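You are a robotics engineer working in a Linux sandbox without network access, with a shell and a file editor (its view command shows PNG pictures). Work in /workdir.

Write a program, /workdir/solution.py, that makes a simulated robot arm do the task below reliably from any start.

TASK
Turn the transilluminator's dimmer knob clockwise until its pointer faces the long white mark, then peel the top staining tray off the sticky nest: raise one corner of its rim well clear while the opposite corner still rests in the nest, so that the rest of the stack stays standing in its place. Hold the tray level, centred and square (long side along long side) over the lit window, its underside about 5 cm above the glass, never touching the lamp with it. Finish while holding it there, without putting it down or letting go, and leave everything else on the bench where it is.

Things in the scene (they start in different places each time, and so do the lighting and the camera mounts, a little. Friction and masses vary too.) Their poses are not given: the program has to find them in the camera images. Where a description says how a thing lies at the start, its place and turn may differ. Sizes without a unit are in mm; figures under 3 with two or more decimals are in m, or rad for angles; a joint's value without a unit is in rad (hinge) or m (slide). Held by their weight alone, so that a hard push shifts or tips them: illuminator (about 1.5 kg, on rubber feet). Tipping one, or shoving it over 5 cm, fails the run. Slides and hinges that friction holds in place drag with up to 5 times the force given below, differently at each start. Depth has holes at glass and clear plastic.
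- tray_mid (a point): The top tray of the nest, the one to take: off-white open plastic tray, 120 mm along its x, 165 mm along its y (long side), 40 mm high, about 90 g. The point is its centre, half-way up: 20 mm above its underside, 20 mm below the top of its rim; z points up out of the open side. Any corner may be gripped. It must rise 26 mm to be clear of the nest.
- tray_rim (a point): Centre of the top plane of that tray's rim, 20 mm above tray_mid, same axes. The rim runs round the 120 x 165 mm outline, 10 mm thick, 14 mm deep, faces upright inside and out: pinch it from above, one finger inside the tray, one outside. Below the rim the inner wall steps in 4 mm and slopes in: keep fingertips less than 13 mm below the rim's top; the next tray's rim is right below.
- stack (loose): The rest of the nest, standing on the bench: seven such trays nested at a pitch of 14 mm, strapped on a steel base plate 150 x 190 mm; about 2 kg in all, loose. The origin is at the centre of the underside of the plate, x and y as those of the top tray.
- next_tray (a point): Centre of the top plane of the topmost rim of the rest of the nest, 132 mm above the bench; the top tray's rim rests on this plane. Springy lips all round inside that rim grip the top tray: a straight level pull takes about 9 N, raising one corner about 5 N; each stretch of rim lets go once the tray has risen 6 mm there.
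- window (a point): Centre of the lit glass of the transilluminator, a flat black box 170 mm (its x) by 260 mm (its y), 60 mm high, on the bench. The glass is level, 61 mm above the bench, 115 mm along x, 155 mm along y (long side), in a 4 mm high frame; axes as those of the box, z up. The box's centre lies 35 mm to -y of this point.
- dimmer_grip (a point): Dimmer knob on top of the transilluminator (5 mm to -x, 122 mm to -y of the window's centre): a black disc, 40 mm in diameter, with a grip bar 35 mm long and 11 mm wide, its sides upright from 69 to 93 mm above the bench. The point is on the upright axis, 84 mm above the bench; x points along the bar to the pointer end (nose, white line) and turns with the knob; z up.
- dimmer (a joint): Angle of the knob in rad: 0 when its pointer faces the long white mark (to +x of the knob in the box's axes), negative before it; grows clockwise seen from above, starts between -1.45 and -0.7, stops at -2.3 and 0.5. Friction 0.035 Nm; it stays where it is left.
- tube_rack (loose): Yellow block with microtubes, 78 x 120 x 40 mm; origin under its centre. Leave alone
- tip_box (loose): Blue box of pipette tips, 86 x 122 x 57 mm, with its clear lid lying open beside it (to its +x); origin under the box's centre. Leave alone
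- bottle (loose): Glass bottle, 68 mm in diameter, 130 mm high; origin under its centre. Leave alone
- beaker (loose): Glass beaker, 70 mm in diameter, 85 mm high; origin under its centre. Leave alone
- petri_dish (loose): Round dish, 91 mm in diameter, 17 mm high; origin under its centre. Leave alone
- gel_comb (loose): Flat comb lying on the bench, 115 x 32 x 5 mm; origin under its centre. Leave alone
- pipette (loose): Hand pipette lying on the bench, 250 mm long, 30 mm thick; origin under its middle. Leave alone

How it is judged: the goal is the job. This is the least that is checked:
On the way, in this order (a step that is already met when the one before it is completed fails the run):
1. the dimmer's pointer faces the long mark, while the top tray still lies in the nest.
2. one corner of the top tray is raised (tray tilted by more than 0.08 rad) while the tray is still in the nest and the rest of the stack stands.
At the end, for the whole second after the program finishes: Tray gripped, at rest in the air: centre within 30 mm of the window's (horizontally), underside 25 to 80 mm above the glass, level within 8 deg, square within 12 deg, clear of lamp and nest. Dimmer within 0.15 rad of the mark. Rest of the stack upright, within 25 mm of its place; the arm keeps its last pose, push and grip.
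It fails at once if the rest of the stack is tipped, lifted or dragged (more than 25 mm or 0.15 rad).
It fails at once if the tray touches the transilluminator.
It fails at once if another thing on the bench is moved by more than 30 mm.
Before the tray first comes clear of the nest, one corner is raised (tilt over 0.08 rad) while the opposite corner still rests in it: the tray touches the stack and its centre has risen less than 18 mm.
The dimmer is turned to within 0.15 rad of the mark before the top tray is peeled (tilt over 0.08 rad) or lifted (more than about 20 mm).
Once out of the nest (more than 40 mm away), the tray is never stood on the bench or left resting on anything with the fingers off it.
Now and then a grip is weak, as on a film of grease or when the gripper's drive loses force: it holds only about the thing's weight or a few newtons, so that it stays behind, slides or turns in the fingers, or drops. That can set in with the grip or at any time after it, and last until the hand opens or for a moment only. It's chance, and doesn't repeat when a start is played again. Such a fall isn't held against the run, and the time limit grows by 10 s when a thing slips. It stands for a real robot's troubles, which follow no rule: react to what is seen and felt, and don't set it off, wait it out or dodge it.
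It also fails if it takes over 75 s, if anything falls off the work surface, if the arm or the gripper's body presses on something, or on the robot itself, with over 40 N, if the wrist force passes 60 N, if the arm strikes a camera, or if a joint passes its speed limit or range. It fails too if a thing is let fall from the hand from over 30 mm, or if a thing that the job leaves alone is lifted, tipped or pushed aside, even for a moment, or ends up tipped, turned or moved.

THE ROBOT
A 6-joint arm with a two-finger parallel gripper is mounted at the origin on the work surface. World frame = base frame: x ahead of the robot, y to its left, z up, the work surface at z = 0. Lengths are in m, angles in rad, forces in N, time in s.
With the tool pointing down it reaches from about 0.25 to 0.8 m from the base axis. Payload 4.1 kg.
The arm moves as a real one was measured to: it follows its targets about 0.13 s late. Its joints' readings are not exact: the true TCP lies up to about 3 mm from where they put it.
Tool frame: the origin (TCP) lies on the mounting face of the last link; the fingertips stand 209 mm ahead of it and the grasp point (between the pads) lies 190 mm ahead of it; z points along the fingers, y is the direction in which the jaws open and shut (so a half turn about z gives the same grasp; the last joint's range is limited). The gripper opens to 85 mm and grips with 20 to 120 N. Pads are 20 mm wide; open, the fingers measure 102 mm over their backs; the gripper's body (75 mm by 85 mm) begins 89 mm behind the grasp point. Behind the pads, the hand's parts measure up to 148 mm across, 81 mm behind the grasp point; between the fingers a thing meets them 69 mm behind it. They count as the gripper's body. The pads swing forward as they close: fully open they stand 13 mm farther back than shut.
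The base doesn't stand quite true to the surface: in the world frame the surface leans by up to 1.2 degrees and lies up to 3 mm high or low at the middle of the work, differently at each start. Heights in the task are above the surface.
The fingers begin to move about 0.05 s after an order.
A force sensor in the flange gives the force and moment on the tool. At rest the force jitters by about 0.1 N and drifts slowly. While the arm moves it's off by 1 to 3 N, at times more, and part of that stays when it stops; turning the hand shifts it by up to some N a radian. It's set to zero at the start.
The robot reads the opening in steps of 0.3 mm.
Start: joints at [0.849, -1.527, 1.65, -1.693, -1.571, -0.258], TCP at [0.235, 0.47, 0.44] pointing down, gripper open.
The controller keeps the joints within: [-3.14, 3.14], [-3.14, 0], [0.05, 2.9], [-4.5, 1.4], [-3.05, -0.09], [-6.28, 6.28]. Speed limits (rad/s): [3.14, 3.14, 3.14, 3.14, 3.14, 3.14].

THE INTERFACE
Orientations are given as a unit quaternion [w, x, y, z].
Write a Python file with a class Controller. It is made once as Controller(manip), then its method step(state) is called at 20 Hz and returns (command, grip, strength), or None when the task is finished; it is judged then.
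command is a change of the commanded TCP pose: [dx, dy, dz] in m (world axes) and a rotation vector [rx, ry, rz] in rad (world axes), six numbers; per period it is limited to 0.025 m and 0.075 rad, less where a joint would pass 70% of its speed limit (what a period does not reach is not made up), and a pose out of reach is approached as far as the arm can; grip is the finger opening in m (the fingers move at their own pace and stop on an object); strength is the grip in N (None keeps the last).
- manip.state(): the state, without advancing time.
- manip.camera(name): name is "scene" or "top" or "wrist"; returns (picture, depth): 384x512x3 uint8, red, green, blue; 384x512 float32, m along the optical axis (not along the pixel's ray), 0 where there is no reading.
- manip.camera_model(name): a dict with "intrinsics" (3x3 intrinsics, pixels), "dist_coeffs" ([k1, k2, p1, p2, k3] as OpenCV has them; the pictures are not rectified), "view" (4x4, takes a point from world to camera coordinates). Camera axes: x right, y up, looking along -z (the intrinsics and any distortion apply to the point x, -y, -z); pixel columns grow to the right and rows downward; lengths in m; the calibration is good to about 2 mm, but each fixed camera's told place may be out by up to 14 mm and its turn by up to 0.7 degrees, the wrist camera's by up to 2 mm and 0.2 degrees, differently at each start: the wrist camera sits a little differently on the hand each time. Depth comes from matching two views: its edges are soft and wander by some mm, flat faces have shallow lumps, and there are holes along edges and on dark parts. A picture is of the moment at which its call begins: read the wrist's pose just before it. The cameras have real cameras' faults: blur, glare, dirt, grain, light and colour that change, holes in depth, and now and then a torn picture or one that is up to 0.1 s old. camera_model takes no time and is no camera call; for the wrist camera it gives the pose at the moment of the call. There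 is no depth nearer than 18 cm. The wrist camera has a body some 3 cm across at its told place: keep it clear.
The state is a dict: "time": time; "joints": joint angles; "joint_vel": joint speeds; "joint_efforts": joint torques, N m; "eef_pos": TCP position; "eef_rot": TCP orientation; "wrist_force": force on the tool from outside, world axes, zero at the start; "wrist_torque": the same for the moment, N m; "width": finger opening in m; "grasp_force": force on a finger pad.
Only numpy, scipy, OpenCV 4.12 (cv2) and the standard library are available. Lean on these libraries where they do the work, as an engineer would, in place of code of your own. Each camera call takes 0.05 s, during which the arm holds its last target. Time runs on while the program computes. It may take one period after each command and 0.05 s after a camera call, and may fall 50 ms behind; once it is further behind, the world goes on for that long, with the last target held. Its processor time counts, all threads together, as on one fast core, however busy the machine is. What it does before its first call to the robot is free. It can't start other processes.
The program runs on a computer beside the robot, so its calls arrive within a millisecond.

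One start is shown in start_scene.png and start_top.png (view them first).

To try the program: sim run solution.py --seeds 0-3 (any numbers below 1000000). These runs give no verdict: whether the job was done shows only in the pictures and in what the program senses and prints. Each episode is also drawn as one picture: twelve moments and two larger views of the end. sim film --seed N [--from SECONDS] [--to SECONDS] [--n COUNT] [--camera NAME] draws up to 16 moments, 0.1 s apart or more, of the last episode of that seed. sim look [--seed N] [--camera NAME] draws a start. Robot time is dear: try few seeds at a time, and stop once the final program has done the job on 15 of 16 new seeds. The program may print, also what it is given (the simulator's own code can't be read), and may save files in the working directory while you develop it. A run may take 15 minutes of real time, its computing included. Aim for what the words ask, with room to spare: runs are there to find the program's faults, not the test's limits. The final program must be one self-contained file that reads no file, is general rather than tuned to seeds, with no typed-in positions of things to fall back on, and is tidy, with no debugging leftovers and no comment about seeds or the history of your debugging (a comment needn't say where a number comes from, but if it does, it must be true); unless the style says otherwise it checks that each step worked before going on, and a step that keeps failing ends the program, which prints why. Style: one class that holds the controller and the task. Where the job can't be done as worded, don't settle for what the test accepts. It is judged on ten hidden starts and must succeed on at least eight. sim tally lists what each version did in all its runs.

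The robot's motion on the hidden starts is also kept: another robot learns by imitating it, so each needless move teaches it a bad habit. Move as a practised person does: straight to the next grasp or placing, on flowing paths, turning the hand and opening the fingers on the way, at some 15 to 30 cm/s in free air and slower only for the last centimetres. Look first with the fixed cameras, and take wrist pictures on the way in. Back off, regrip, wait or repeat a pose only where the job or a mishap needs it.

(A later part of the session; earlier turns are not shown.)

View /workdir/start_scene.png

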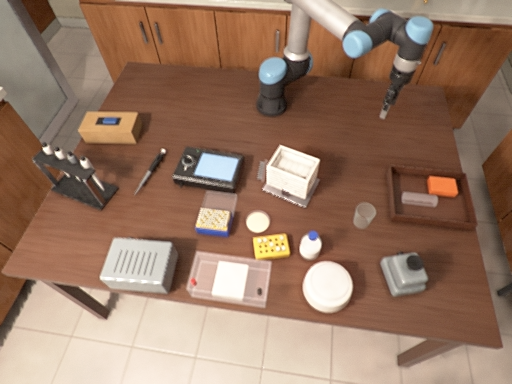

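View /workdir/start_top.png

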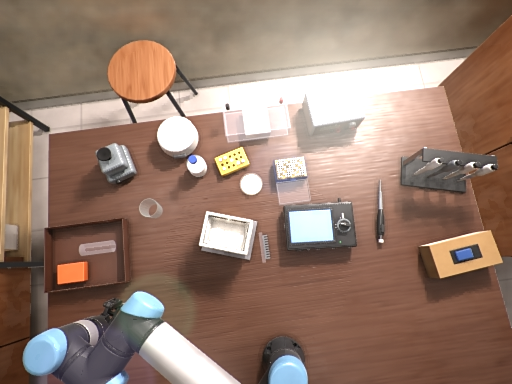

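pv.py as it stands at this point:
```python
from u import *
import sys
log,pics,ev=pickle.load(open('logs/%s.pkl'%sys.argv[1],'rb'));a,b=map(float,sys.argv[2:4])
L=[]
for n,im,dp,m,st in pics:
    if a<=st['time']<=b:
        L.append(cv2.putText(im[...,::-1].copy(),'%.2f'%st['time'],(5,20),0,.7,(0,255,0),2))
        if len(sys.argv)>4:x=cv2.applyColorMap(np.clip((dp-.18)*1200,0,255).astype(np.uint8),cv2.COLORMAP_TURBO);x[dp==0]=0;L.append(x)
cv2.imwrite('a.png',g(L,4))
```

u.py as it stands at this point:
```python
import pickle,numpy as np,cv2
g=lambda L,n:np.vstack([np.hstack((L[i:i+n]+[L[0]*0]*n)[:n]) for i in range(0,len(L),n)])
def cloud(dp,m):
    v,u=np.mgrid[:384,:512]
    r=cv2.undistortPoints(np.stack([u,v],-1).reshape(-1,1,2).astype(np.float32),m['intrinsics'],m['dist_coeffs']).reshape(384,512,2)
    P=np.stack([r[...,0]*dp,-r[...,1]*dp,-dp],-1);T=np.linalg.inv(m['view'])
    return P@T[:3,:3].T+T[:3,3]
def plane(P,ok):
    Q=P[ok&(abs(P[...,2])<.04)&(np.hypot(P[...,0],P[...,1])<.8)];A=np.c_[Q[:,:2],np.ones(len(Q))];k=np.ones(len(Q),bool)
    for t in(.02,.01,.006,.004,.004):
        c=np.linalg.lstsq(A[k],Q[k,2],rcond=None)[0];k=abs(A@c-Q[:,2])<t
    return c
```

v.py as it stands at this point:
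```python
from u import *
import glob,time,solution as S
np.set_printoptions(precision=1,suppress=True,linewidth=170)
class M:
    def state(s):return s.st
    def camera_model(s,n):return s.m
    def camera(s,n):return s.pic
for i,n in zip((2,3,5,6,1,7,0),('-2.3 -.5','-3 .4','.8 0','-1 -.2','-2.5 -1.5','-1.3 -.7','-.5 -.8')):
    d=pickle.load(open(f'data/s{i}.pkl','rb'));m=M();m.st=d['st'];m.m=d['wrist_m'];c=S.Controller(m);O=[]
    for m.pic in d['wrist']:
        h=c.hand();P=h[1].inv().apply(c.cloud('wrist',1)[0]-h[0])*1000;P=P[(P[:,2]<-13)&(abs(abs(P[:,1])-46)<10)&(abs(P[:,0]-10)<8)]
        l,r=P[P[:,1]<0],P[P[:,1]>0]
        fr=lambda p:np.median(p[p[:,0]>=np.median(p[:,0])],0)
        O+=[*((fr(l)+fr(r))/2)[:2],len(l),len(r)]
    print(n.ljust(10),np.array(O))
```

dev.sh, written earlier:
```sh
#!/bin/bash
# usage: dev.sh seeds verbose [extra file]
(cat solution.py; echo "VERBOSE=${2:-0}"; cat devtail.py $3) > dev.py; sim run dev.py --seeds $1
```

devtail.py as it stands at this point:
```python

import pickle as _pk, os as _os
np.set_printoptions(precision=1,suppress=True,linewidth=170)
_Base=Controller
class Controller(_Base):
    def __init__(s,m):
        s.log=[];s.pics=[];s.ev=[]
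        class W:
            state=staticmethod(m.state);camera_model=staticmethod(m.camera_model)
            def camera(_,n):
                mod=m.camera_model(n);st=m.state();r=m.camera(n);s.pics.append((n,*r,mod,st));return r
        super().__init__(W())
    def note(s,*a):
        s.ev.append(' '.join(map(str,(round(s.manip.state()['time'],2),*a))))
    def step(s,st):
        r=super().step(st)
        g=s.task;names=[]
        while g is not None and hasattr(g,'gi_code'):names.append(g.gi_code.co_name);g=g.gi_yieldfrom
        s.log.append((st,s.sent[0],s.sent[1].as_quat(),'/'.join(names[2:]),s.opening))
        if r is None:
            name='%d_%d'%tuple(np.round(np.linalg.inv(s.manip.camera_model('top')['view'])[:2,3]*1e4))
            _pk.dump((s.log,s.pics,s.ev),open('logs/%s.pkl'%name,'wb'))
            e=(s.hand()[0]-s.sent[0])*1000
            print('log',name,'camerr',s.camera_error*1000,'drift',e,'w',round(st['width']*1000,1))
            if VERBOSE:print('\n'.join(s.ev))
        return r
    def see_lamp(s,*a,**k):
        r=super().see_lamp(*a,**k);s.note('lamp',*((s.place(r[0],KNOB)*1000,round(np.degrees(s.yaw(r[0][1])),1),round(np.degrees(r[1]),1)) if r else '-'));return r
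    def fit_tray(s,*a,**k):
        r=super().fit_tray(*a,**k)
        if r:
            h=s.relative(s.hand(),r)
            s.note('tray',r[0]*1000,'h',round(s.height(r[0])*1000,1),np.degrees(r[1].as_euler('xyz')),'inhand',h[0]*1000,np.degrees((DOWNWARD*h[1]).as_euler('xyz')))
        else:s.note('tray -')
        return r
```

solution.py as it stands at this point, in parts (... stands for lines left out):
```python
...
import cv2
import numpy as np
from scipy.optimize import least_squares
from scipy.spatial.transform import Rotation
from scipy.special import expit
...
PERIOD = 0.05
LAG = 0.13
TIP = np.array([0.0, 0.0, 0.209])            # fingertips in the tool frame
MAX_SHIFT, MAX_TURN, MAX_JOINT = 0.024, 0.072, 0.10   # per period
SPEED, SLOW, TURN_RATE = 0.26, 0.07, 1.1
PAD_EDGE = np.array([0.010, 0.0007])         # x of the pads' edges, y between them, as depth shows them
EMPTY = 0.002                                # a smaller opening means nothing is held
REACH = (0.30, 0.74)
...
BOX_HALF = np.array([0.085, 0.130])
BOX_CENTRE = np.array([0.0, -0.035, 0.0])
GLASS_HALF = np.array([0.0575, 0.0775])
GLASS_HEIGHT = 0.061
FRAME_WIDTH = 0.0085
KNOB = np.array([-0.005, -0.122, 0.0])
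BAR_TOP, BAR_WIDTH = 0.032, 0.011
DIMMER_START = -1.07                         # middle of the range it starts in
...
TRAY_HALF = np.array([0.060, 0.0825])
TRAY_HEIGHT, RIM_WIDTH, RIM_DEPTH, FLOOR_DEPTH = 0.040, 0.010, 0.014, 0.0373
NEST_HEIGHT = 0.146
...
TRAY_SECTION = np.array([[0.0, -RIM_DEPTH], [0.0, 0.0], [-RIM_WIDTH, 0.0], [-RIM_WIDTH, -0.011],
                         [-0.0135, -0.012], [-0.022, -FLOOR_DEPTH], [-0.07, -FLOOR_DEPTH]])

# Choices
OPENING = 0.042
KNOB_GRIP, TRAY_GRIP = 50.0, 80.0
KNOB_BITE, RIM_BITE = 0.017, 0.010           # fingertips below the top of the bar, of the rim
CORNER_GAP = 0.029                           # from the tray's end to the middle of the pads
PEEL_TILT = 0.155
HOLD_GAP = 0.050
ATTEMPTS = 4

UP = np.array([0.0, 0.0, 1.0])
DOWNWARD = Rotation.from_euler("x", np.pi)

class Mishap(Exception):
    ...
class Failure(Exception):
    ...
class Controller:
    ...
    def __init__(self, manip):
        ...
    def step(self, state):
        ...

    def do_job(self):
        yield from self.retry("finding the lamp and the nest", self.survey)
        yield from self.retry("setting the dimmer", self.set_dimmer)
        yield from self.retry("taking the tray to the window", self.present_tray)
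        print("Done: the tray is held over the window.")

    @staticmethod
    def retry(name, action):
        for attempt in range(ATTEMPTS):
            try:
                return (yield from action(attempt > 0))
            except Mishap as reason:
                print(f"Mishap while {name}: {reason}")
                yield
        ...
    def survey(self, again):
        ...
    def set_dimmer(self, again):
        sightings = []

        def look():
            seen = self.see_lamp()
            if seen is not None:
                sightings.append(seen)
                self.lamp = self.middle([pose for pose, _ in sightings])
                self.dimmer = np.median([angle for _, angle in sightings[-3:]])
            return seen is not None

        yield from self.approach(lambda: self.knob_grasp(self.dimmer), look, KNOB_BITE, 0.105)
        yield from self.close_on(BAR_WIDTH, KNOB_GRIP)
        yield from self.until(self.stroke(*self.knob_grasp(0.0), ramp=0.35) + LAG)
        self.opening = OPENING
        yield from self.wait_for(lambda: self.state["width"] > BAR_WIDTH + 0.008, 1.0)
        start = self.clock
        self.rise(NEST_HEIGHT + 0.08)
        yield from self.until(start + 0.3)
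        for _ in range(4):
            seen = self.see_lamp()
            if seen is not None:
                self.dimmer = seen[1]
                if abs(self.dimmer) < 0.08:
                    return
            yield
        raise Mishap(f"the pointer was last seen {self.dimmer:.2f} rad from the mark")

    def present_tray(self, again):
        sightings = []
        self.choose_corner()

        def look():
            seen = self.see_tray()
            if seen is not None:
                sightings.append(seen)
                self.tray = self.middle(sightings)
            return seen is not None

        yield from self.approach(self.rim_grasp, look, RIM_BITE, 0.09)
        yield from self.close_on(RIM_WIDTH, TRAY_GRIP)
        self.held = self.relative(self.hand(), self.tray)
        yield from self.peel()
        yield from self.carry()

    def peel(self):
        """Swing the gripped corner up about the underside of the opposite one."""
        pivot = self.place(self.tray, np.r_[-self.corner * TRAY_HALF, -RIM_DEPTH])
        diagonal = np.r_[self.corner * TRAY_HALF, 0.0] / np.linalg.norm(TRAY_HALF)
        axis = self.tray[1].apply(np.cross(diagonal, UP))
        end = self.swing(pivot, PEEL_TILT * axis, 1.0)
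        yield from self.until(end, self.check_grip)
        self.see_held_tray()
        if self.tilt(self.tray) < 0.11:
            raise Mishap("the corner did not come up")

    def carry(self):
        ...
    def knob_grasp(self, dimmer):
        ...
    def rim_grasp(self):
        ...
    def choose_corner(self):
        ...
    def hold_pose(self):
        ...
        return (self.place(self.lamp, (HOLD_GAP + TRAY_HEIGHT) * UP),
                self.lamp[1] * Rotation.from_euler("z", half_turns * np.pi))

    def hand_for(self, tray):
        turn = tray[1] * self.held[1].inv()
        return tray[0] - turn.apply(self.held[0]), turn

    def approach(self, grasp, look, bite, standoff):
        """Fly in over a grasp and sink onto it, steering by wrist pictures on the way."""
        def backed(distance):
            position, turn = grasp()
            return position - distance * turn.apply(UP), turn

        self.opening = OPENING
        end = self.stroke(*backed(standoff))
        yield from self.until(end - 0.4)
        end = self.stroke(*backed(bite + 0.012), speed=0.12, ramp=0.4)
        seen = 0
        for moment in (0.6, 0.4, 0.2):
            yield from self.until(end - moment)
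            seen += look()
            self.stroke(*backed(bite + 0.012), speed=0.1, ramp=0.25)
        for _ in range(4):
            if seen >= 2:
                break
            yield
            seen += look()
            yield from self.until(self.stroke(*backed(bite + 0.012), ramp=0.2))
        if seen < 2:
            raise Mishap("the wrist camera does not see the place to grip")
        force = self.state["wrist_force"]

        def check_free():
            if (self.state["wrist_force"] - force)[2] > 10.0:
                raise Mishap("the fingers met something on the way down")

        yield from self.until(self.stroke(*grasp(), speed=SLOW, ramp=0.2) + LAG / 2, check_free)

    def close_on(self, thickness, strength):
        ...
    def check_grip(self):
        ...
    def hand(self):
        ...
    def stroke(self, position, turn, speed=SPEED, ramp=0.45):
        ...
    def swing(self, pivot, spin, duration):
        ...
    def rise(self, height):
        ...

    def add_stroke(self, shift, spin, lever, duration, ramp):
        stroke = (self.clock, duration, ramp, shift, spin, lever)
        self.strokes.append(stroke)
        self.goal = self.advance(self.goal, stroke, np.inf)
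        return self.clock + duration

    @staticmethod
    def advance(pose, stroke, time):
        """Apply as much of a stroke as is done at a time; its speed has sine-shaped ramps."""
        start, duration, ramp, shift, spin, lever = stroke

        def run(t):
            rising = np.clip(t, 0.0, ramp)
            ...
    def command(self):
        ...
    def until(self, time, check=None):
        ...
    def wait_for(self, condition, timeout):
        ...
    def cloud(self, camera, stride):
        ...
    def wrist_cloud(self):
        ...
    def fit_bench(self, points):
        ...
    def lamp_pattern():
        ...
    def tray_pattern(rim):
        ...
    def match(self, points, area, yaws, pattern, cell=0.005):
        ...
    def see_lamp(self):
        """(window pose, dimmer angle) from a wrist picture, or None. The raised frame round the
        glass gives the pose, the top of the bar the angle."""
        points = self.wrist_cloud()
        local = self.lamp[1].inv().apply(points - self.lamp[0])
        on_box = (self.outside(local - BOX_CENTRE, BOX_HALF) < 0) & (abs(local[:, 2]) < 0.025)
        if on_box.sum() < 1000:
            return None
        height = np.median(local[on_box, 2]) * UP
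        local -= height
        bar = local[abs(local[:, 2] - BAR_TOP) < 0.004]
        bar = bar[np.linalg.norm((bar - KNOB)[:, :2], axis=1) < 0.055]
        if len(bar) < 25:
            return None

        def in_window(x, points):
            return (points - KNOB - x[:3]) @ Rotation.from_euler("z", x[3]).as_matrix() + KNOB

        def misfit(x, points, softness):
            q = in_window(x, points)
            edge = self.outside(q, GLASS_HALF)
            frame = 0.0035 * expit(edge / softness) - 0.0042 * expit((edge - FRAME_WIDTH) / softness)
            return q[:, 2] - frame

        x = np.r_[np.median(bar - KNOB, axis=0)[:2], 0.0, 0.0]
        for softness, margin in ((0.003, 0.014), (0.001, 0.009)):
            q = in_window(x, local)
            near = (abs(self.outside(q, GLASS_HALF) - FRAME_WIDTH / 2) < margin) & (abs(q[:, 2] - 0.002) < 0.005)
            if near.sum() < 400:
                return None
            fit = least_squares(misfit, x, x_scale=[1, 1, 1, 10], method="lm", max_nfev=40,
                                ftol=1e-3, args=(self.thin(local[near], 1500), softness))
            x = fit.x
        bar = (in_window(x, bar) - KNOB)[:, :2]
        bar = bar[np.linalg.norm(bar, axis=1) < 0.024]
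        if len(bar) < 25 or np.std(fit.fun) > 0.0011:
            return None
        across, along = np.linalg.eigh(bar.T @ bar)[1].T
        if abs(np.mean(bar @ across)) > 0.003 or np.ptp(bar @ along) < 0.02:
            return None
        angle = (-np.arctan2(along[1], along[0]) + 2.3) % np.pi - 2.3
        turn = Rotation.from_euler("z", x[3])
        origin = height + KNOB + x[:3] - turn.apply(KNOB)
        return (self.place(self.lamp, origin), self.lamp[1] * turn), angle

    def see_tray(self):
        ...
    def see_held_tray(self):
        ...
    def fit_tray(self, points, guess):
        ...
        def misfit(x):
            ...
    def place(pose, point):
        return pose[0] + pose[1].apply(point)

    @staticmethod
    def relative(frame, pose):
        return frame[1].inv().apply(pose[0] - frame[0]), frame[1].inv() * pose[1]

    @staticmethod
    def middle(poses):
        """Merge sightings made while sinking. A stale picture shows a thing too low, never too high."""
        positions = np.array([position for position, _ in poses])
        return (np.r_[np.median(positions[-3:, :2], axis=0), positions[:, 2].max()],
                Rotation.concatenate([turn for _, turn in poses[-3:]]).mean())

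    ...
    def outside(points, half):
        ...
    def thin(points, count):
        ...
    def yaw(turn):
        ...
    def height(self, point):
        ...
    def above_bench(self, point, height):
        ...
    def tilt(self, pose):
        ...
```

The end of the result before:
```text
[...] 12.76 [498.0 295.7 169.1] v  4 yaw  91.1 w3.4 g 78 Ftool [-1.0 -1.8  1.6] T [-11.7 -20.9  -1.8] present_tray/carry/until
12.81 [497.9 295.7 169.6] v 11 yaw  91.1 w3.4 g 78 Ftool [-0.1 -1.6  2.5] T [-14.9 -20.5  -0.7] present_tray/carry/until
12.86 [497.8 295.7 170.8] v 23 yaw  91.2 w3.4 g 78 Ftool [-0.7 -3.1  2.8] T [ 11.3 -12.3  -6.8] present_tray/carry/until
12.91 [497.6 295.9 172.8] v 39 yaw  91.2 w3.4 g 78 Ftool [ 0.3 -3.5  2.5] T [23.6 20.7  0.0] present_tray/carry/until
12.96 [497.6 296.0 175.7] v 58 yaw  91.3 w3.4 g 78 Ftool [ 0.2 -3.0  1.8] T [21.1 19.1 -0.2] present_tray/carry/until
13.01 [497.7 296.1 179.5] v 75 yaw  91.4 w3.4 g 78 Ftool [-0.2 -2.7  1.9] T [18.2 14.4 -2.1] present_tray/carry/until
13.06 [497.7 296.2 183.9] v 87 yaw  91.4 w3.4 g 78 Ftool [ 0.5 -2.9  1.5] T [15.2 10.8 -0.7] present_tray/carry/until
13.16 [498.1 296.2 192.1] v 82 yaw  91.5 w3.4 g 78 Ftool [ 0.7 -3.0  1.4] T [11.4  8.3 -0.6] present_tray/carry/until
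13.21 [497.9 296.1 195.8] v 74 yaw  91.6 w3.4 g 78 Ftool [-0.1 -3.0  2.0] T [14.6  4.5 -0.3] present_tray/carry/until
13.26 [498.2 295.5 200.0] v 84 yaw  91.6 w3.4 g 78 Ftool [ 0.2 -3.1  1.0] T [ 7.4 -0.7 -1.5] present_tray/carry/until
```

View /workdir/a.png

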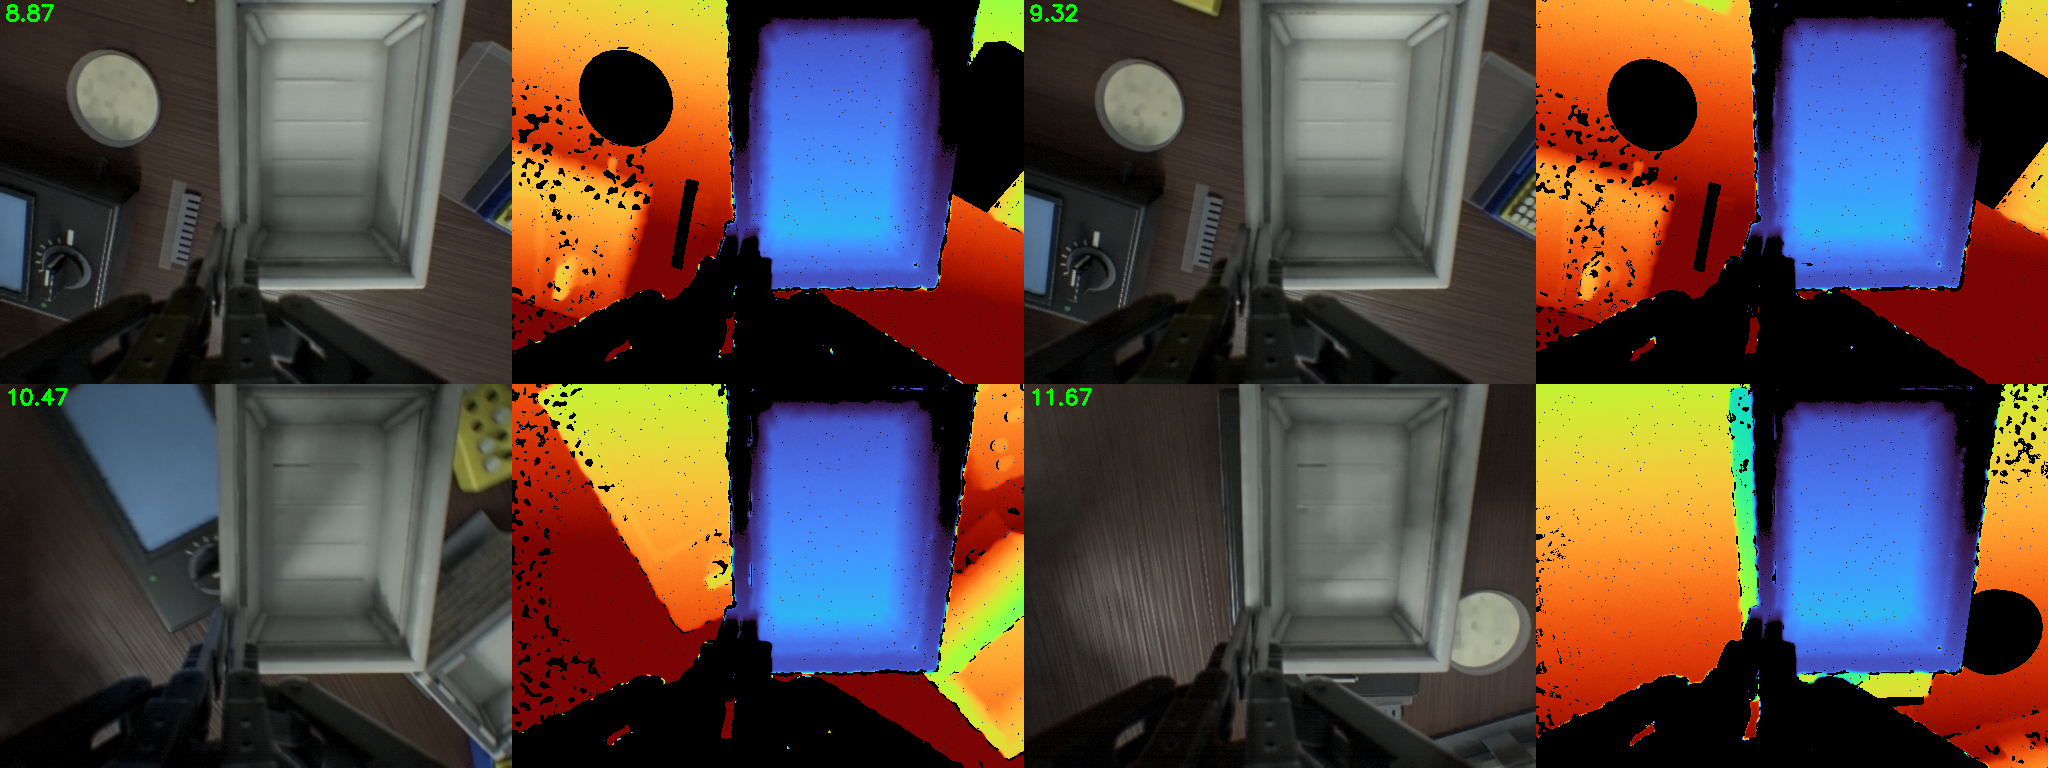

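```bash
cd /workdir; python3 - <<'E'
s=open('solution.py').read()
def rep(a,b):
    global s
    assert s.count(a)==1,a
    s=s.replace(a,b)
def between(a,b,new):
    global s
    i=s.index(a);j=s.index(b,i);s=s[:i]+new+s[j:]
between('''        sightings = []

        def look():
            seen = self.see_lamp()''','''        yield from self.close_on(BAR''','''        def adopt(pose):
            self.lamp = pose

        yield from self.approach(lambda: self.knob_grasp(self.dimmer), self.see_lamp, adopt, KNOB_BITE, 0.105)
''')
rep('''            seen = self.see_lamp()
            if seen is not None:
                self.dimmer = seen[1]
                if abs(self.dimmer) < 0.08:
                    return
''','''            if self.see_lamp() is not None and abs(self.dimmer) < 0.08:
                return
''')
rep("        angle = (-np.arctan2","        self.dimmer = (-np.arctan2")
rep("return (self.place(self.lamp, origin), self.lamp[1] * turn), angle","return self.place(self.lamp, origin), self.lamp[1] * turn")
between('''        sightings = []
        self.choose_corner()''','''        yield from self.close_on(RIM''','''        def adopt(pose):
            self.tray = pose

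        if again:
            self.opening = OPENING
            yield from self.wait_for(lambda: self.state["width"] > 0.02, 1.0)
            yield from self.until(self.rise(0.25) + LAG)
            self.manip.camera("top"); self.manip.camera("scene"); self.manip.camera("wrist")
            if self.height(self.tray[0]) > 0.19:
                raise Failure("dropped")
            self.tray = self.nest
        self.choose_corner()
        yield from self.approach(self.rim_grasp, self.see_tray, adopt, RIM_BITE, 0.09)
        self.nest = self.tray
''')
between('''    def approach(''','''        force = self.state["wrist_force"]''','''    def approach(self, grasp, see, adopt, bite, standoff):
        """Fly in over a grasp and sink onto it, steering by wrist pictures on the way."""
        def backed(distance):
            position, turn = grasp()
            return position - distance * turn.apply(UP), turn

        self.opening = OPENING
        end = self.stroke(*backed(standoff))
        yield from self.until(end - 0.4)
        end = self.stroke(*backed(bite + 0.012), speed=0.12, ramp=0.4)
        sightings = []
        for number in range(9):
            yield from self.until(end - 0.6 + 0.2 * number)
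            seen = see()
            if seen is None:
                continue
            # While the hand sinks, a stale picture shows things too low, never too high.
            sightings.append(seen)
            top = max(position[2] for position, _ in sightings)
            fresh = [pose for pose in sightings if pose[0][2] > top - 0.0015][-2:]
            adopt(self.mean(fresh))
            self.stroke(*backed(bite + 0.012), speed=0.1, ramp=0.25)
            if number >= 2 and len(fresh) == 2:
                break
        else:
            raise Mishap("the wrist camera does not see the place to grip")
''')
between('''    def middle(''','''    @staticmethod
    def outside''','''    def mean(poses):
        positions, turns = zip(*poses)
        return np.mean(positions, axis=0), Rotation.concatenate(turns).mean()

''')
rep("np.r_[-self.corner * TRAY_HALF, -RIM_DEPTH]","np.r_[-self.corner * (TRAY_HALF - 0.004), -RIM_DEPTH]")
rep("PEEL_TILT = 0.155","PEEL_TILT = 0.16")
open('solution.py','w').write(s)
s=open('devtail.py').read()
rep("s.place(r[0],KNOB)*1000,round(np.degrees(s.yaw(r[0][1])),1),round(np.degrees(r[1]),1)","s.place(r,KNOB)*1000,round(np.degrees(s.yaw(r[1])),1),round(np.degrees(s.dimmer),1)")
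rep("h=s.relative(s.hand(),r)","st=s.pics[-1][-1];R=Rotation.from_quat(st['eef_rot'],scalar_first=True);h=s.relative((st['eef_pos']+R.apply(TIP),R),r)")
open('devtail.py','w').write(s)
E
./dev.sh 2-13 0
```

```text
seed 2: ran (14.77 s, 0.23 s of it while the program computed)
  peaks (forces smoothed over 0.04 s; joint_speed as a share of its limit): {'wrist_N': 7.61, 'joint_speed': 0.35}
  printed:
    Done: the tray is held over the window.
    log 3488_300 camerr [-2.4  0.1  0. ] drift [-0.1 -0.  -0.1] w 3.4
seed 3: ran (15.27 s, 0.23 s of it while the program computed)
  peaks (forces smoothed over 0.04 s; joint_speed as a share of its limit): {'wrist_N': 7.31, 'joint_speed': 0.36}
  printed:
    Done: the tray is held over the window.
    log 3405_239 camerr [-1.  -0.2  0. ] drift [-0.  -0.  -0.1] w 3.4
seed 4: ran (14.63 s, 0.23 s of it while the program computed)
  peaks (forces smoothed over 0.04 s; joint_speed as a share of its limit): {'wrist_N': 8.15, 'joint_speed': 0.35}
  printed:
    Done: the tray is held over the window.
    log 3521_244 camerr [-0.7 -1.   0. ] drift [-0.  -0.  -0.1] w 6.2
seed 5: ran (19.04 s, 0.29 s of it while the program computed)
  peaks (forces smoothed over 0.04 s; joint_speed as a share of its limit): {'wrist_N': 5.79, 'joint_speed': 0.35}
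  printed:
    Mishap while taking the tray to the window: the tray slipped out of the fingers
    Done: the tray is held over the window.
    log 3493_224 camerr [ 0.5 -0.1  0. ] drift [-0.  -0.  -0.1] w 3.4
seed 6: ran (19.93 s, 0.28 s of it while the program computed)
  peaks (forces smoothed over 0.04 s; joint_speed as a share of its limit): {'wrist_N': 4.93, 'joint_speed': 0.37}
  printed:
    Mishap while taking the tray to the window: the tray slipped out of the fingers
    Done: the tray is held over the window.
    log 3902_152 camerr [-1.2  0.4  0. ] drift [-0.1 -0.  -0.1] w 3.4
seed 7: ran (16.41 s, 0.21 s of it while the program computed)
  peaks (forces smoothed over 0.04 s; joint_speed as a share of its limit): {'wrist_N': 6.4, 'joint_speed': 0.35}
  printed:
    Done: the tray is held over the window.
    log 3181_8 camerr [-1.2 -1.6  0. ] drift [-0.  -0.  -0.1] w 3.4
seed 8: ran (17.37 s, 0.23 s of it while the program computed)
  peaks (forces smoothed over 0.04 s; joint_speed as a share of its limit): {'wrist_N': 7.23, 'joint_speed': 0.35}
  printed:
    Done: the tray is held over the window.
    log 3793_384 camerr [-1.4 -1.2  0. ] drift [-0.   0.  -0.1] w 3.4
seed 9: ran (19.37 s, 0.23 s of it while the program computed)
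  peaks (forces smoothed over 0.04 s; joint_speed as a share of its limit): {'wrist_N': 8.9, 'joint_speed': 0.35}
  printed:
    Mishap while taking the tray to the window: the tray slipped out of the fingers
    Done: the tray is held over the window.
    log 3711_444 camerr [-1.2 -0.1  0. ] drift [-0.  -0.  -0.1] w 3.4
seed 10: ran (16.92 s, 0.23 s of it while the program computed)
  peaks (forces smoothed over 0.04 s; joint_speed as a share of its limit): {'wrist_N': 4.78, 'joint_speed': 0.35}
  printed:
    Done: the tray is held over the window.
    log 3934_77 camerr [-2.  -1.4  0. ] drift [-0.1  0.  -0.1] w 3.4
seed 11: ran (14.07 s, 0.23 s of it while the program computed)
  peaks (forces smoothed over 0.04 s; joint_speed as a share of its limit): {'wrist_N': 1.45, 'joint_speed': 0.55}
  printed:
    Mishap while setting the dimmer: the wrist camera does not see the place to grip
    Mishap while setting the dimmer: the wrist camera does not see the place to grip
    Mishap while setting the dimmer: the wrist camera does not see the place to grip
    Mishap while setting the dimmer: the wrist camera does not see the place to grip
    Stopped: setting the dimmer failed 4 times
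    log 3318_316 camerr [-2.5  0.5  0. ] drift [-0. -0. -0.] w 42.1
seed 12: ran (16.27 s, 0.23 s of it while the program computed)
  peaks (forces smoothed over 0.04 s; joint_speed as a share of its limit): {'wrist_N': 6.7, 'joint_speed': 0.41}
  printed:
    Done: the tray is held over the window.
    log 3381_511 camerr [-0.6 -0.7  0. ] drift [-0.1  0.  -0.1] w 3.4
seed 13: ran (14.81 s, 0.21 s of it while the program computed)
  peaks (forces smoothed over 0.04 s; joint_speed as a share of its limit): {'wrist_N': 10.66, 'joint_speed': 0.35}
  printed:
    Done: the tray is held over the window.
    log 3877_248 camerr [-1.1  0.3  0. ] drift [-0.  -0.  -0.1] w 3.4
seed 2 drawn, picture: /workdir/pics/film_35_2.png
seed 3 drawn, picture: /workdir/pics/film_35_3.png
seed 4 drawn, picture: /workdir/pics/film_35_4.png
seed 5 drawn, picture: /workdir/pics/film_35_5.png
seed 6 drawn, picture: /workdir/pics/film_35_6.png
seed 7 drawn, picture: /workdir/pics/film_35_7.png
seed 8 drawn, picture: /workdir/pics/film_35_8.png
seed 9 drawn, picture: /workdir/pics/film_35_9.png
seed 10 drawn, picture: /workdir/pics/film_35_10.png
seed 11 drawn, picture: /workdir/pics/film_35_11.png
seed 12 drawn, picture: /workdir/pics/film_35_12.png
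seed 13 drawn, picture: /workdir/pics/film_35_13.png
12 run
```

```bash
cd /workdir; cat > ev.py <<'E'
import pickle,sys
for n in sys.argv[1:]:
    log,pics,ev=pickle.load(open('logs/%s.pkl'%n,'rb'));print(n);print('\n'.join(ev))
    p=None
    for st,_,_,ph,op in log:
        k=(round(st['width']*1000,1),)
        if op==0 and st['width']<.013 and k!=p:print('   t%.2f w%.1f g%.1f'%(st['time'],k[0],st['grasp_force']),ph)
        p=k
E
python3 ev.py 3521_244 3493_224 3902_152 3711_444 3318_316; python3 pv.py 3318_316 0 4.5 d
```

View /workdir/a.png

```text
3521_244
2.43 lamp [513.  150.6  62.2] 14.7 -67.6
2.63 lamp [512.7 150.7  62.3] 14.5 -67.3
2.83 lamp [512.9 150.5  62.4] 14.4 -66.6
5.88 lamp [512.5 150.6  62.5] 14.7 0.0
7.63 tray [ 425.6 -170.6  145.8] h 141.0 [-0.   0.8 16.6] inhand [63.5 57.  77.3] [ 0.1  0.2 86.5]
7.83 tray [ 430.2 -166.7  144.8] h 140.1 [-0.1  0.8 18.5] inhand [56.9 46.8 58. ] [-0.   0.3 90.7]
8.03 tray [ 431.7 -166.3  139.9] h 135.2 [-0.1  1.  18.5] inhand [52.6 48.6 36. ] [ 0.   0.2 91.3]
9.98 tray [ 427.3 -169.5  164.3] h 159.5 [ 5.4 -6.6 17.9] inhand [ 50.9  54.  -13.7] [-1.6 -2.1 90.9]
10.43 tray [ 426.3 -169.7  180.8] h 176.0 [ 5.  -5.8 17.4] inhand [ 51.   54.6 -10.2] [-0.1 -4.1 90.5]
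12.13 tray [473.2 162.4 213.1] h 210.2 [ 0.3  0.1 15.5] inhand [ 50.9  54.6 -10.2] [-0.1 -4.1 90.8]
13.33 tray [487.8 270.2 151.9] h 149.6 [-0.1  0.5 14.4] inhand [ 51.   54.6 -10.2] [-0.1 -4.2 90.7]
   t3.78 w7.5 g52.3 set_dimmer/close_on
   t8.88 w7.5 g79.9 present_tray/close_on
   t9.28 w7.2 g78.3 present_tray/peel/until
   t9.38 w7.0 g78.1 present_tray/peel/until
   t10.18 w6.7 g77.8 present_tray/carry/until
   t10.23 w6.4 g77.7 present_tray/carry/until
   t10.28 w6.2 g78.1 present_tray/carry/until
3493_224
2.62 lamp [552.1 133.6  61.2] -15.6 -42.4
2.83 lamp [551.8 134.4  61.2] -15.6 -42.1
3.02 lamp [551.8 134.4  61.1] -15.6 -41.5
5.67 lamp [551.  134.5  61.1] -15.6 0.7
7.47 tray [ 419.7 -265.9  135.7] h 140.4 [  0.6   0.4 -14.6] inhand [63.5 55.6 77.9] [-0.4  0.4 86. ]
7.67 tray [ 422.8 -260.4  140.1] h 144.8 [  0.8   0.2 -13. ] inhand [52.3 52.6 53.2] [-0.1  0.1 89.5]
7.88 tray [ 422.9 -260.3  140.1] h 144.7 [  0.6   0.4 -13. ] inhand [49.4 53.5 27. ] [-0.1  0.1 90.9]
11.18 tray [ 421.7 -261.4  135.6] h 140.3 [ -0.1   1.  -12.7] inhand [57.1 57.2 79.9] [-2.7  2.  90.2]
11.38 tray [ 422.1 -261.   128.9] h 133.6 [  0.2   0.8 -12.8] inhand [53.8 55.4 62.8] [-0.3  0.3 90.1]
11.57 tray [ 422.8 -260.2  140. ] h 144.7 [  0.7   0.4 -13. ] inhand [51.9 54.3 25.4] [ 0.8 -0.6 89.7]
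11.78 tray [ 423.2 -259.8  137.4] h 142.1 [  1.    0.1 -13.3] inhand [52.2 54.1 14.5] [ 0.8 -0.7 89.5]
11.97 tray [ 422.9 -260.3  140.1] h 144.8 [  0.7   0.3 -13. ] inhand [53.5 54.9 11.8] [-0.  -0.1 90. ]
13.97 tray [ 420.2 -262.3  154.7] h 159.4 [  7.8  -4.7 -13.5] inhand [53.3 55.3 -9.9] [-0.1  0.1 89.8]
14.43 tray [ 419.9 -262.4  174. ] h 178.7 [  5.7  -3.5 -13.4] inhand [53.2 55.2 -9.3] [ 0.3 -0.4 90. ]
16.48 tray [554.3 142.4 213.5] h 210.9 [  1.    0.1 -15.1] inhand [53.3 55.2 -9.2] [ 0.3 -0.3 90. ]
17.68 tray [589.  249.  153.1] h 148.5 [  0.9   0.  -15.8] inhand [53.3 55.3 -9.2] [ 0.2 -0.3 89.8]
   t3.98 w7.2 g53.2 set_dimmer/close_on
   t8.72 w6.7 g38.9 present_tray/close_on
   t8.78 w3.4 g79.2 present_tray/close_on
   t8.97 w9.3 g10.1 present_tray/peel/until
   t9.03 w9.5 g5.1 present_tray/peel/until
   t9.12 w9.8 g3.3 present_tray/peel/until
   t9.38 w3.6 g0.0 present_tray/peel/until
   t9.43 w0.0 g0.0 
   t12.82 w6.7 g38.9 present_tray/close_on
   t12.88 w3.4 g79.2 present_tray/close_on
3902_152
2.52 lamp [544.7 157.   65.2] 10.7 -77.7
2.73 lamp [544.7 157.4  65.2] 10.7 -78.2
2.92 lamp [544.5 157.4  65.2] 10.7 -78.7
6.17 lamp [544.4 158.1  69. ] 10.7 -1.0
8.62 tray [ 524.4 -316.4  148.9] h 144.4 [-0.1  0.9 -1.3] inhand [50.8 57.2 73.8] [ -0.2   0.2 -90.1]
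8.82 tray [ 524.6 -316.2  148.9] h 144.5 [-0.1  1.  -1.5] inhand [56.1 57.9 53.9] [ -0.1   0.2 -90.9]
9.03 tray [ 524.5 -316.   149. ] h 144.5 [ 0.   1.  -1.3] inhand [54.2 55.2 29.7] [  0.1   0.1 -90. ]
12.28 tray [ 525.8 -314.7  141.3] h 136.9 [ 1.6 -0.1 -1.6] inhand [57.2 58.3 82.8] [  3.5  -2.4 -90.2]
12.47 tray [ 524.5 -316.2  149. ] h 144.6 [-0.1  1.2 -1.4] inhand [53.3 54.4 51.6] [ -0.2   0.4 -90. ]
12.68 tray [ 524.6 -316.   149. ] h 144.6 [-0.1  1.  -1.4] inhand [52.4 54.1 24.2] [ -1.1   0.7 -89.9]
14.68 tray [ 526.8 -313.7  163.9] h 159.5 [-7.   6.1 -1.6] inhand [ 53.4  55.  -10.2] [  0.3  -0.2 -89.9]
15.12 tray [ 526.9 -313.1  183.2] h 178.8 [-4.8  4.6 -1.5] inhand [53.5 55.  -9.3] [ -0.2   0.3 -89.9]
17.38 tray [528.2 172.3 216.5] h 210.8 [0.1 0.8 8.4] inhand [53.6 55.  -9.3] [ -0.3   0.3 -90. ]
18.57 tray [527.9 277.9 155.7] h 149.7 [ 0.4  0.6 10.8] inhand [53.6 55.  -9.3] [ -0.2   0.2 -89.9]
   t3.88 w7.2 g52.9 set_dimmer/close_on
   t9.88 w6.7 g37.8 present_tray/close_on
   t9.93 w3.4 g77.7 present_tray/close_on
   t10.12 w3.9 g70.0 present_tray/peel/until
   t10.18 w9.5 g4.9 present_tray/peel/until
   t10.53 w1.3 g0.0 
   t13.53 w6.7 g37.7 present_tray/close_on
   t13.57 w3.4 g77.3 present_tray/close_on
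3711_444
2.67 lamp [560.2 130.8  54.6] 9.5 -78.3
2.88 lamp [558.6 131.2  53. ] 10.3 -77.0
3.08 lamp [559.3 131.7  59.3] 9.6 -78.9
3.27 lamp [559.3 132.   59.4] 9.5 -80.0
6.53 lamp [558.5 131.6  59.1] 9.4 1.1
8.43 tray [ 539.8 -234.6  147.6] h 146.0 [-0.7  0.9  5.6] inhand [59.5 67.  72.3] [-0.4  0.4 88.3]
8.62 tray [ 539.8 -234.5  147.6] h 146.0 [-0.7  0.9  5.7] inhand [56.1 63.7 52.9] [-0.3  0.4 89.7]
8.82 tray [ 540.  -234.3  147.8] h 146.2 [-0.7  0.9  5.7] inhand [53.6 56.2 29.5] [-0.   0.1 90. ]
12.12 tray [ 539.8 -234.7  147.4] h 145.8 [-0.7  1.   5.5] inhand [55.4 56.2 75.5] [-1.8  1.4 89.8]
12.32 tray [ 539.8 -234.5  147.6] h 146.0 [-0.8  1.   5.7] inhand [53.6 55.3 53. ] [-0.2  0.1 90.1]
12.53 tray [ 539.7 -234.3  147.7] h 146.1 [-0.7  0.8  5.9] inhand [53.1 55.2 29.5] [-0.  -0.2 90.3]
14.53 tray [ 537.5 -237.   162.5] h 160.8 [ 6.4 -4.2  5.5] inhand [ 53.5  55.9 -10.1] [-0.   0.2 89.9]
14.97 tray [ 537.1 -237.5  181.7] h 180.1 [ 4.3 -2.9  5.8] inhand [53.6 56.  -9.4] [ 0.3 -0.4 90.2]
16.88 tray [543.5 146.3 210.1] h 210.8 [-0.1  0.5  8.9] inhand [53.5 55.9 -9.4] [ 0.4 -0.3 90.4]
18.07 tray [544.7 253.5 148.8] h 150.1 [-0.4  0.6  9.2] inhand [53.5 55.9 -9.5] [ 0.3 -0.3 90.1]
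   t4.22 w7.2 g53.2 set_dimmer/close_on
   t9.68 w6.7 g39.0 present_tray/close_on
   t9.72 w3.4 g79.5 present_tray/close_on
   t9.93 w9.3 g9.7 present_tray/peel/until
   t9.97 w9.5 g5.6 present_tray/peel/until
   t10.12 w9.3 g6.5 present_tray/peel/until
   t10.32 w4.6 g0.0 present_tray/peel/until
   t10.38 w0.3 g0.0 
   t13.38 w6.7 g39.1 present_tray/close_on
   t13.43 w3.4 g79.6 present_tray/close_on
3318_316
3.62 lamp -
3.83 lamp -
4.03 lamp -
4.22 lamp -
4.42 lamp -
4.62 lamp -
4.83 lamp -
5.03 lamp -
5.22 lamp -
6.12 lamp -
6.33 lamp -
6.53 lamp -
6.72 lamp -
6.92 lamp -
7.12 lamp -
7.33 lamp -
7.53 lamp -
7.72 lamp -
8.62 lamp -
8.82 lamp -
9.03 lamp -
9.22 lamp -
9.43 lamp -
9.62 lamp -
9.82 lamp -
10.03 lamp -
10.22 lamp -
11.12 lamp -
11.32 lamp -
11.53 lamp -
11.72 lamp -
11.93 lamp -
12.12 lamp -
12.32 lamp -
12.53 lamp -
12.72 lamp -
```

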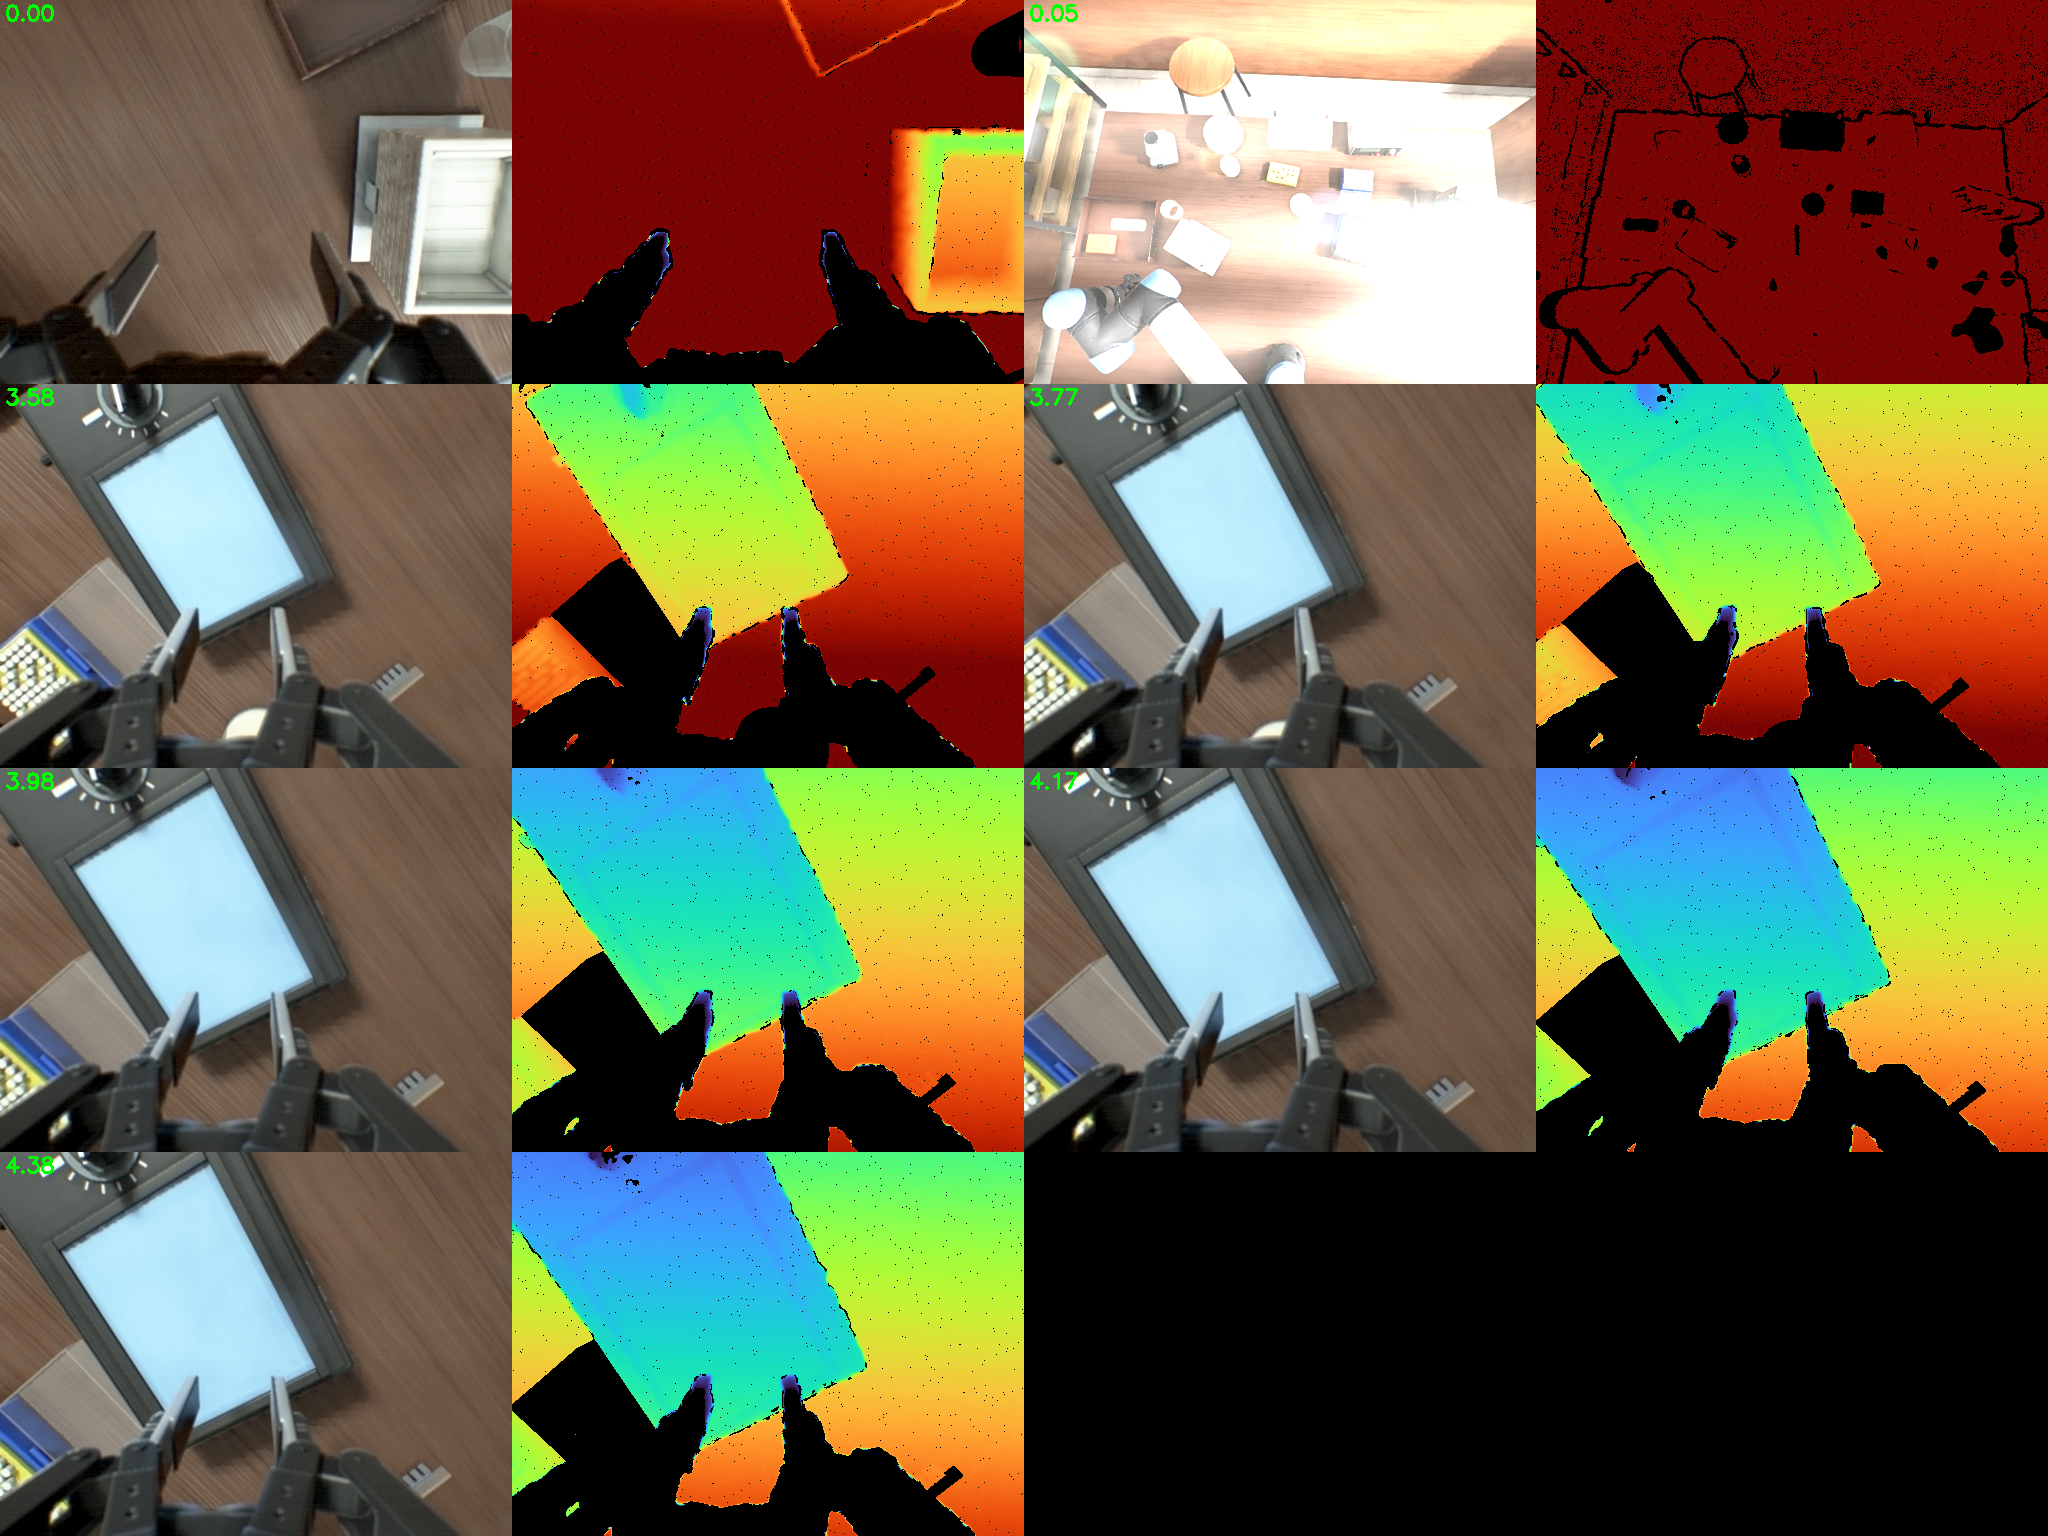

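```bash
cd /workdir; cat > v.py <<'E'
from u import *
import glob,time,solution as S
from solution import *
np.set_printoptions(precision=1,suppress=True,linewidth=170)
class M:
    def state(s):return s.st
    def camera_model(s,n):return s.m
    def camera(s,n):return s.pic
D=[]
for f in sorted(glob.glob('logs/*')):
    log,pics,ev=pickle.load(open(f,'rb'));D.append((f,*pics[1]))
for i in range(8):
    d=pickle.load(open(f'data/s{i}.pkl','rb'));D.append((i,'scene',*d['scene'][0],d['scene_m'],d['st']))
for f,n,im,dp,mod,st in D:
    m=M();m.st,m.m,m.pic=st,mod,(im,dp);c=S.Controller(m)
    points,grey=c.cloud(n,1);level,bench=c.fit_bench(points);local=level.inv().apply(points-bench)
    area = np.array([[0.15, -0.65], [0.85, 0.65]]);yaws = np.radians(np.arange(-90, 90, 6))
    a,box,yaw=c.match(local,area,yaws,c.lamp_pattern());b,rim,ny=c.match(local,area,yaws,c.tray_pattern(.146))
    o=[]
    for k in(0,np.pi):
        q=Rotation.from_euler('z',-yaw-k).apply(local-box)+BOX_CENTRE
        on=(q[:,2]>.045)&(q[:,2]<.11);r=np.linalg.norm((q-KNOB)[:,:2],axis=1)
        o+=[np.percentile(q[on&(r<.025),2],80)*1000,grey[on&(r<.025)].mean()]
    print(f,n,round(a,2),round(b,2),box[:2]*1000,round(np.degrees(yaw)),rim[:2]*1000,round(np.degrees(ny)),'bump',round(o[0]-o[2],1),'grey',round(o[3]-o[1]))
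E
python3 v.py
```

```text
logs/3181_8.pkl top 0.89 0.86 [560. 275.] 12 [ 605. -360.] -90 bump 18.8 grey 136
logs/3318_316.pkl top 0.82 0.84 [ 445. -300.] -12 [390. 340.] -30 bump 21.0 grey 0
logs/3381_511.pkl top 0.88 0.88 [ 445. -185.] -6 [490. 180.] 6 bump 17.8 grey 120
logs/3405_239.pkl top 0.89 0.9 [440. 290.] -12 [ 495. -320.] 66 bump 12.7 grey 143
logs/3488_300.pkl top 0.87 0.9 [530. 205.] 12 [ 470. -245.] -54 bump 16.4 grey 155
logs/3493_224.pkl top 0.88 0.91 [580. 215.] -18 [ 420. -260.] -12 bump 16.0 grey 96
logs/3521_244.pkl top 0.89 0.84 [485. 240.] 12 [ 420. -165.] 18 bump 20.6 grey 138
logs/3553_357.pkl top 0.87 0.85 [420. 240.] -6 [615. -40.] -72 bump 17.1 grey 85
logs/3626_70.pkl top 0.87 0.88 [ 605. -225.] 6 [455. 350.] 6 bump 18.0 grey 115
logs/3711_444.pkl top 0.87 0.88 [560. 220.] 12 [ 550. -230.] 6 bump 16.9 grey 56
logs/3793_384.pkl top 0.87 0.89 [ 500. -295.] 6 [495. 210.] 6 bump 16.2 grey 127
logs/3877_248.pkl top 0.89 0.89 [500. 165.] -18 [ 390. -245.] -12 bump 13.9 grey 112
logs/3902_152.pkl top 0.88 0.82 [530. 240.] 12 [ 520. -320.] 0 bump 11.3 grey 138
logs/3934_77.pkl top 0.87 0.85 [ 505. -255.] 12 [675. 170.] 24 bump 22.1 grey 111
0 scene 0.74 0.7 [445. 295.] -12 [ 500. -315.] 72 bump 14.5 grey 126
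1 scene 0.73 0.8 [440. 220.] -6 [635. -55.] -72 bump 14.8 grey 93
2 scene 0.76 0.67 [ 580. -220.] 6 [430. 355.] 0 bump 12.2 grey 126
3 scene 0.78 0.64 [515. 215.] 12 [ 455. -230.] -54 bump 18.0 grey 122
4 scene 0.75 0.61 [490. 235.] 18 [ 425. -165.] 18 bump 13.0 grey 122
5 scene 0.79 0.81 [550. 290.] 12 [ 585. -350.] -90 bump 16.8 grey 95
6 scene 0.77 0.73 [585. 205.] -12 [ 425. -270.] -12 bump 13.5 grey 118
7 scene 0.78 0.7 [545. 240.] 12 [ 535. -320.] 0 bump 21.2 grey 111
```

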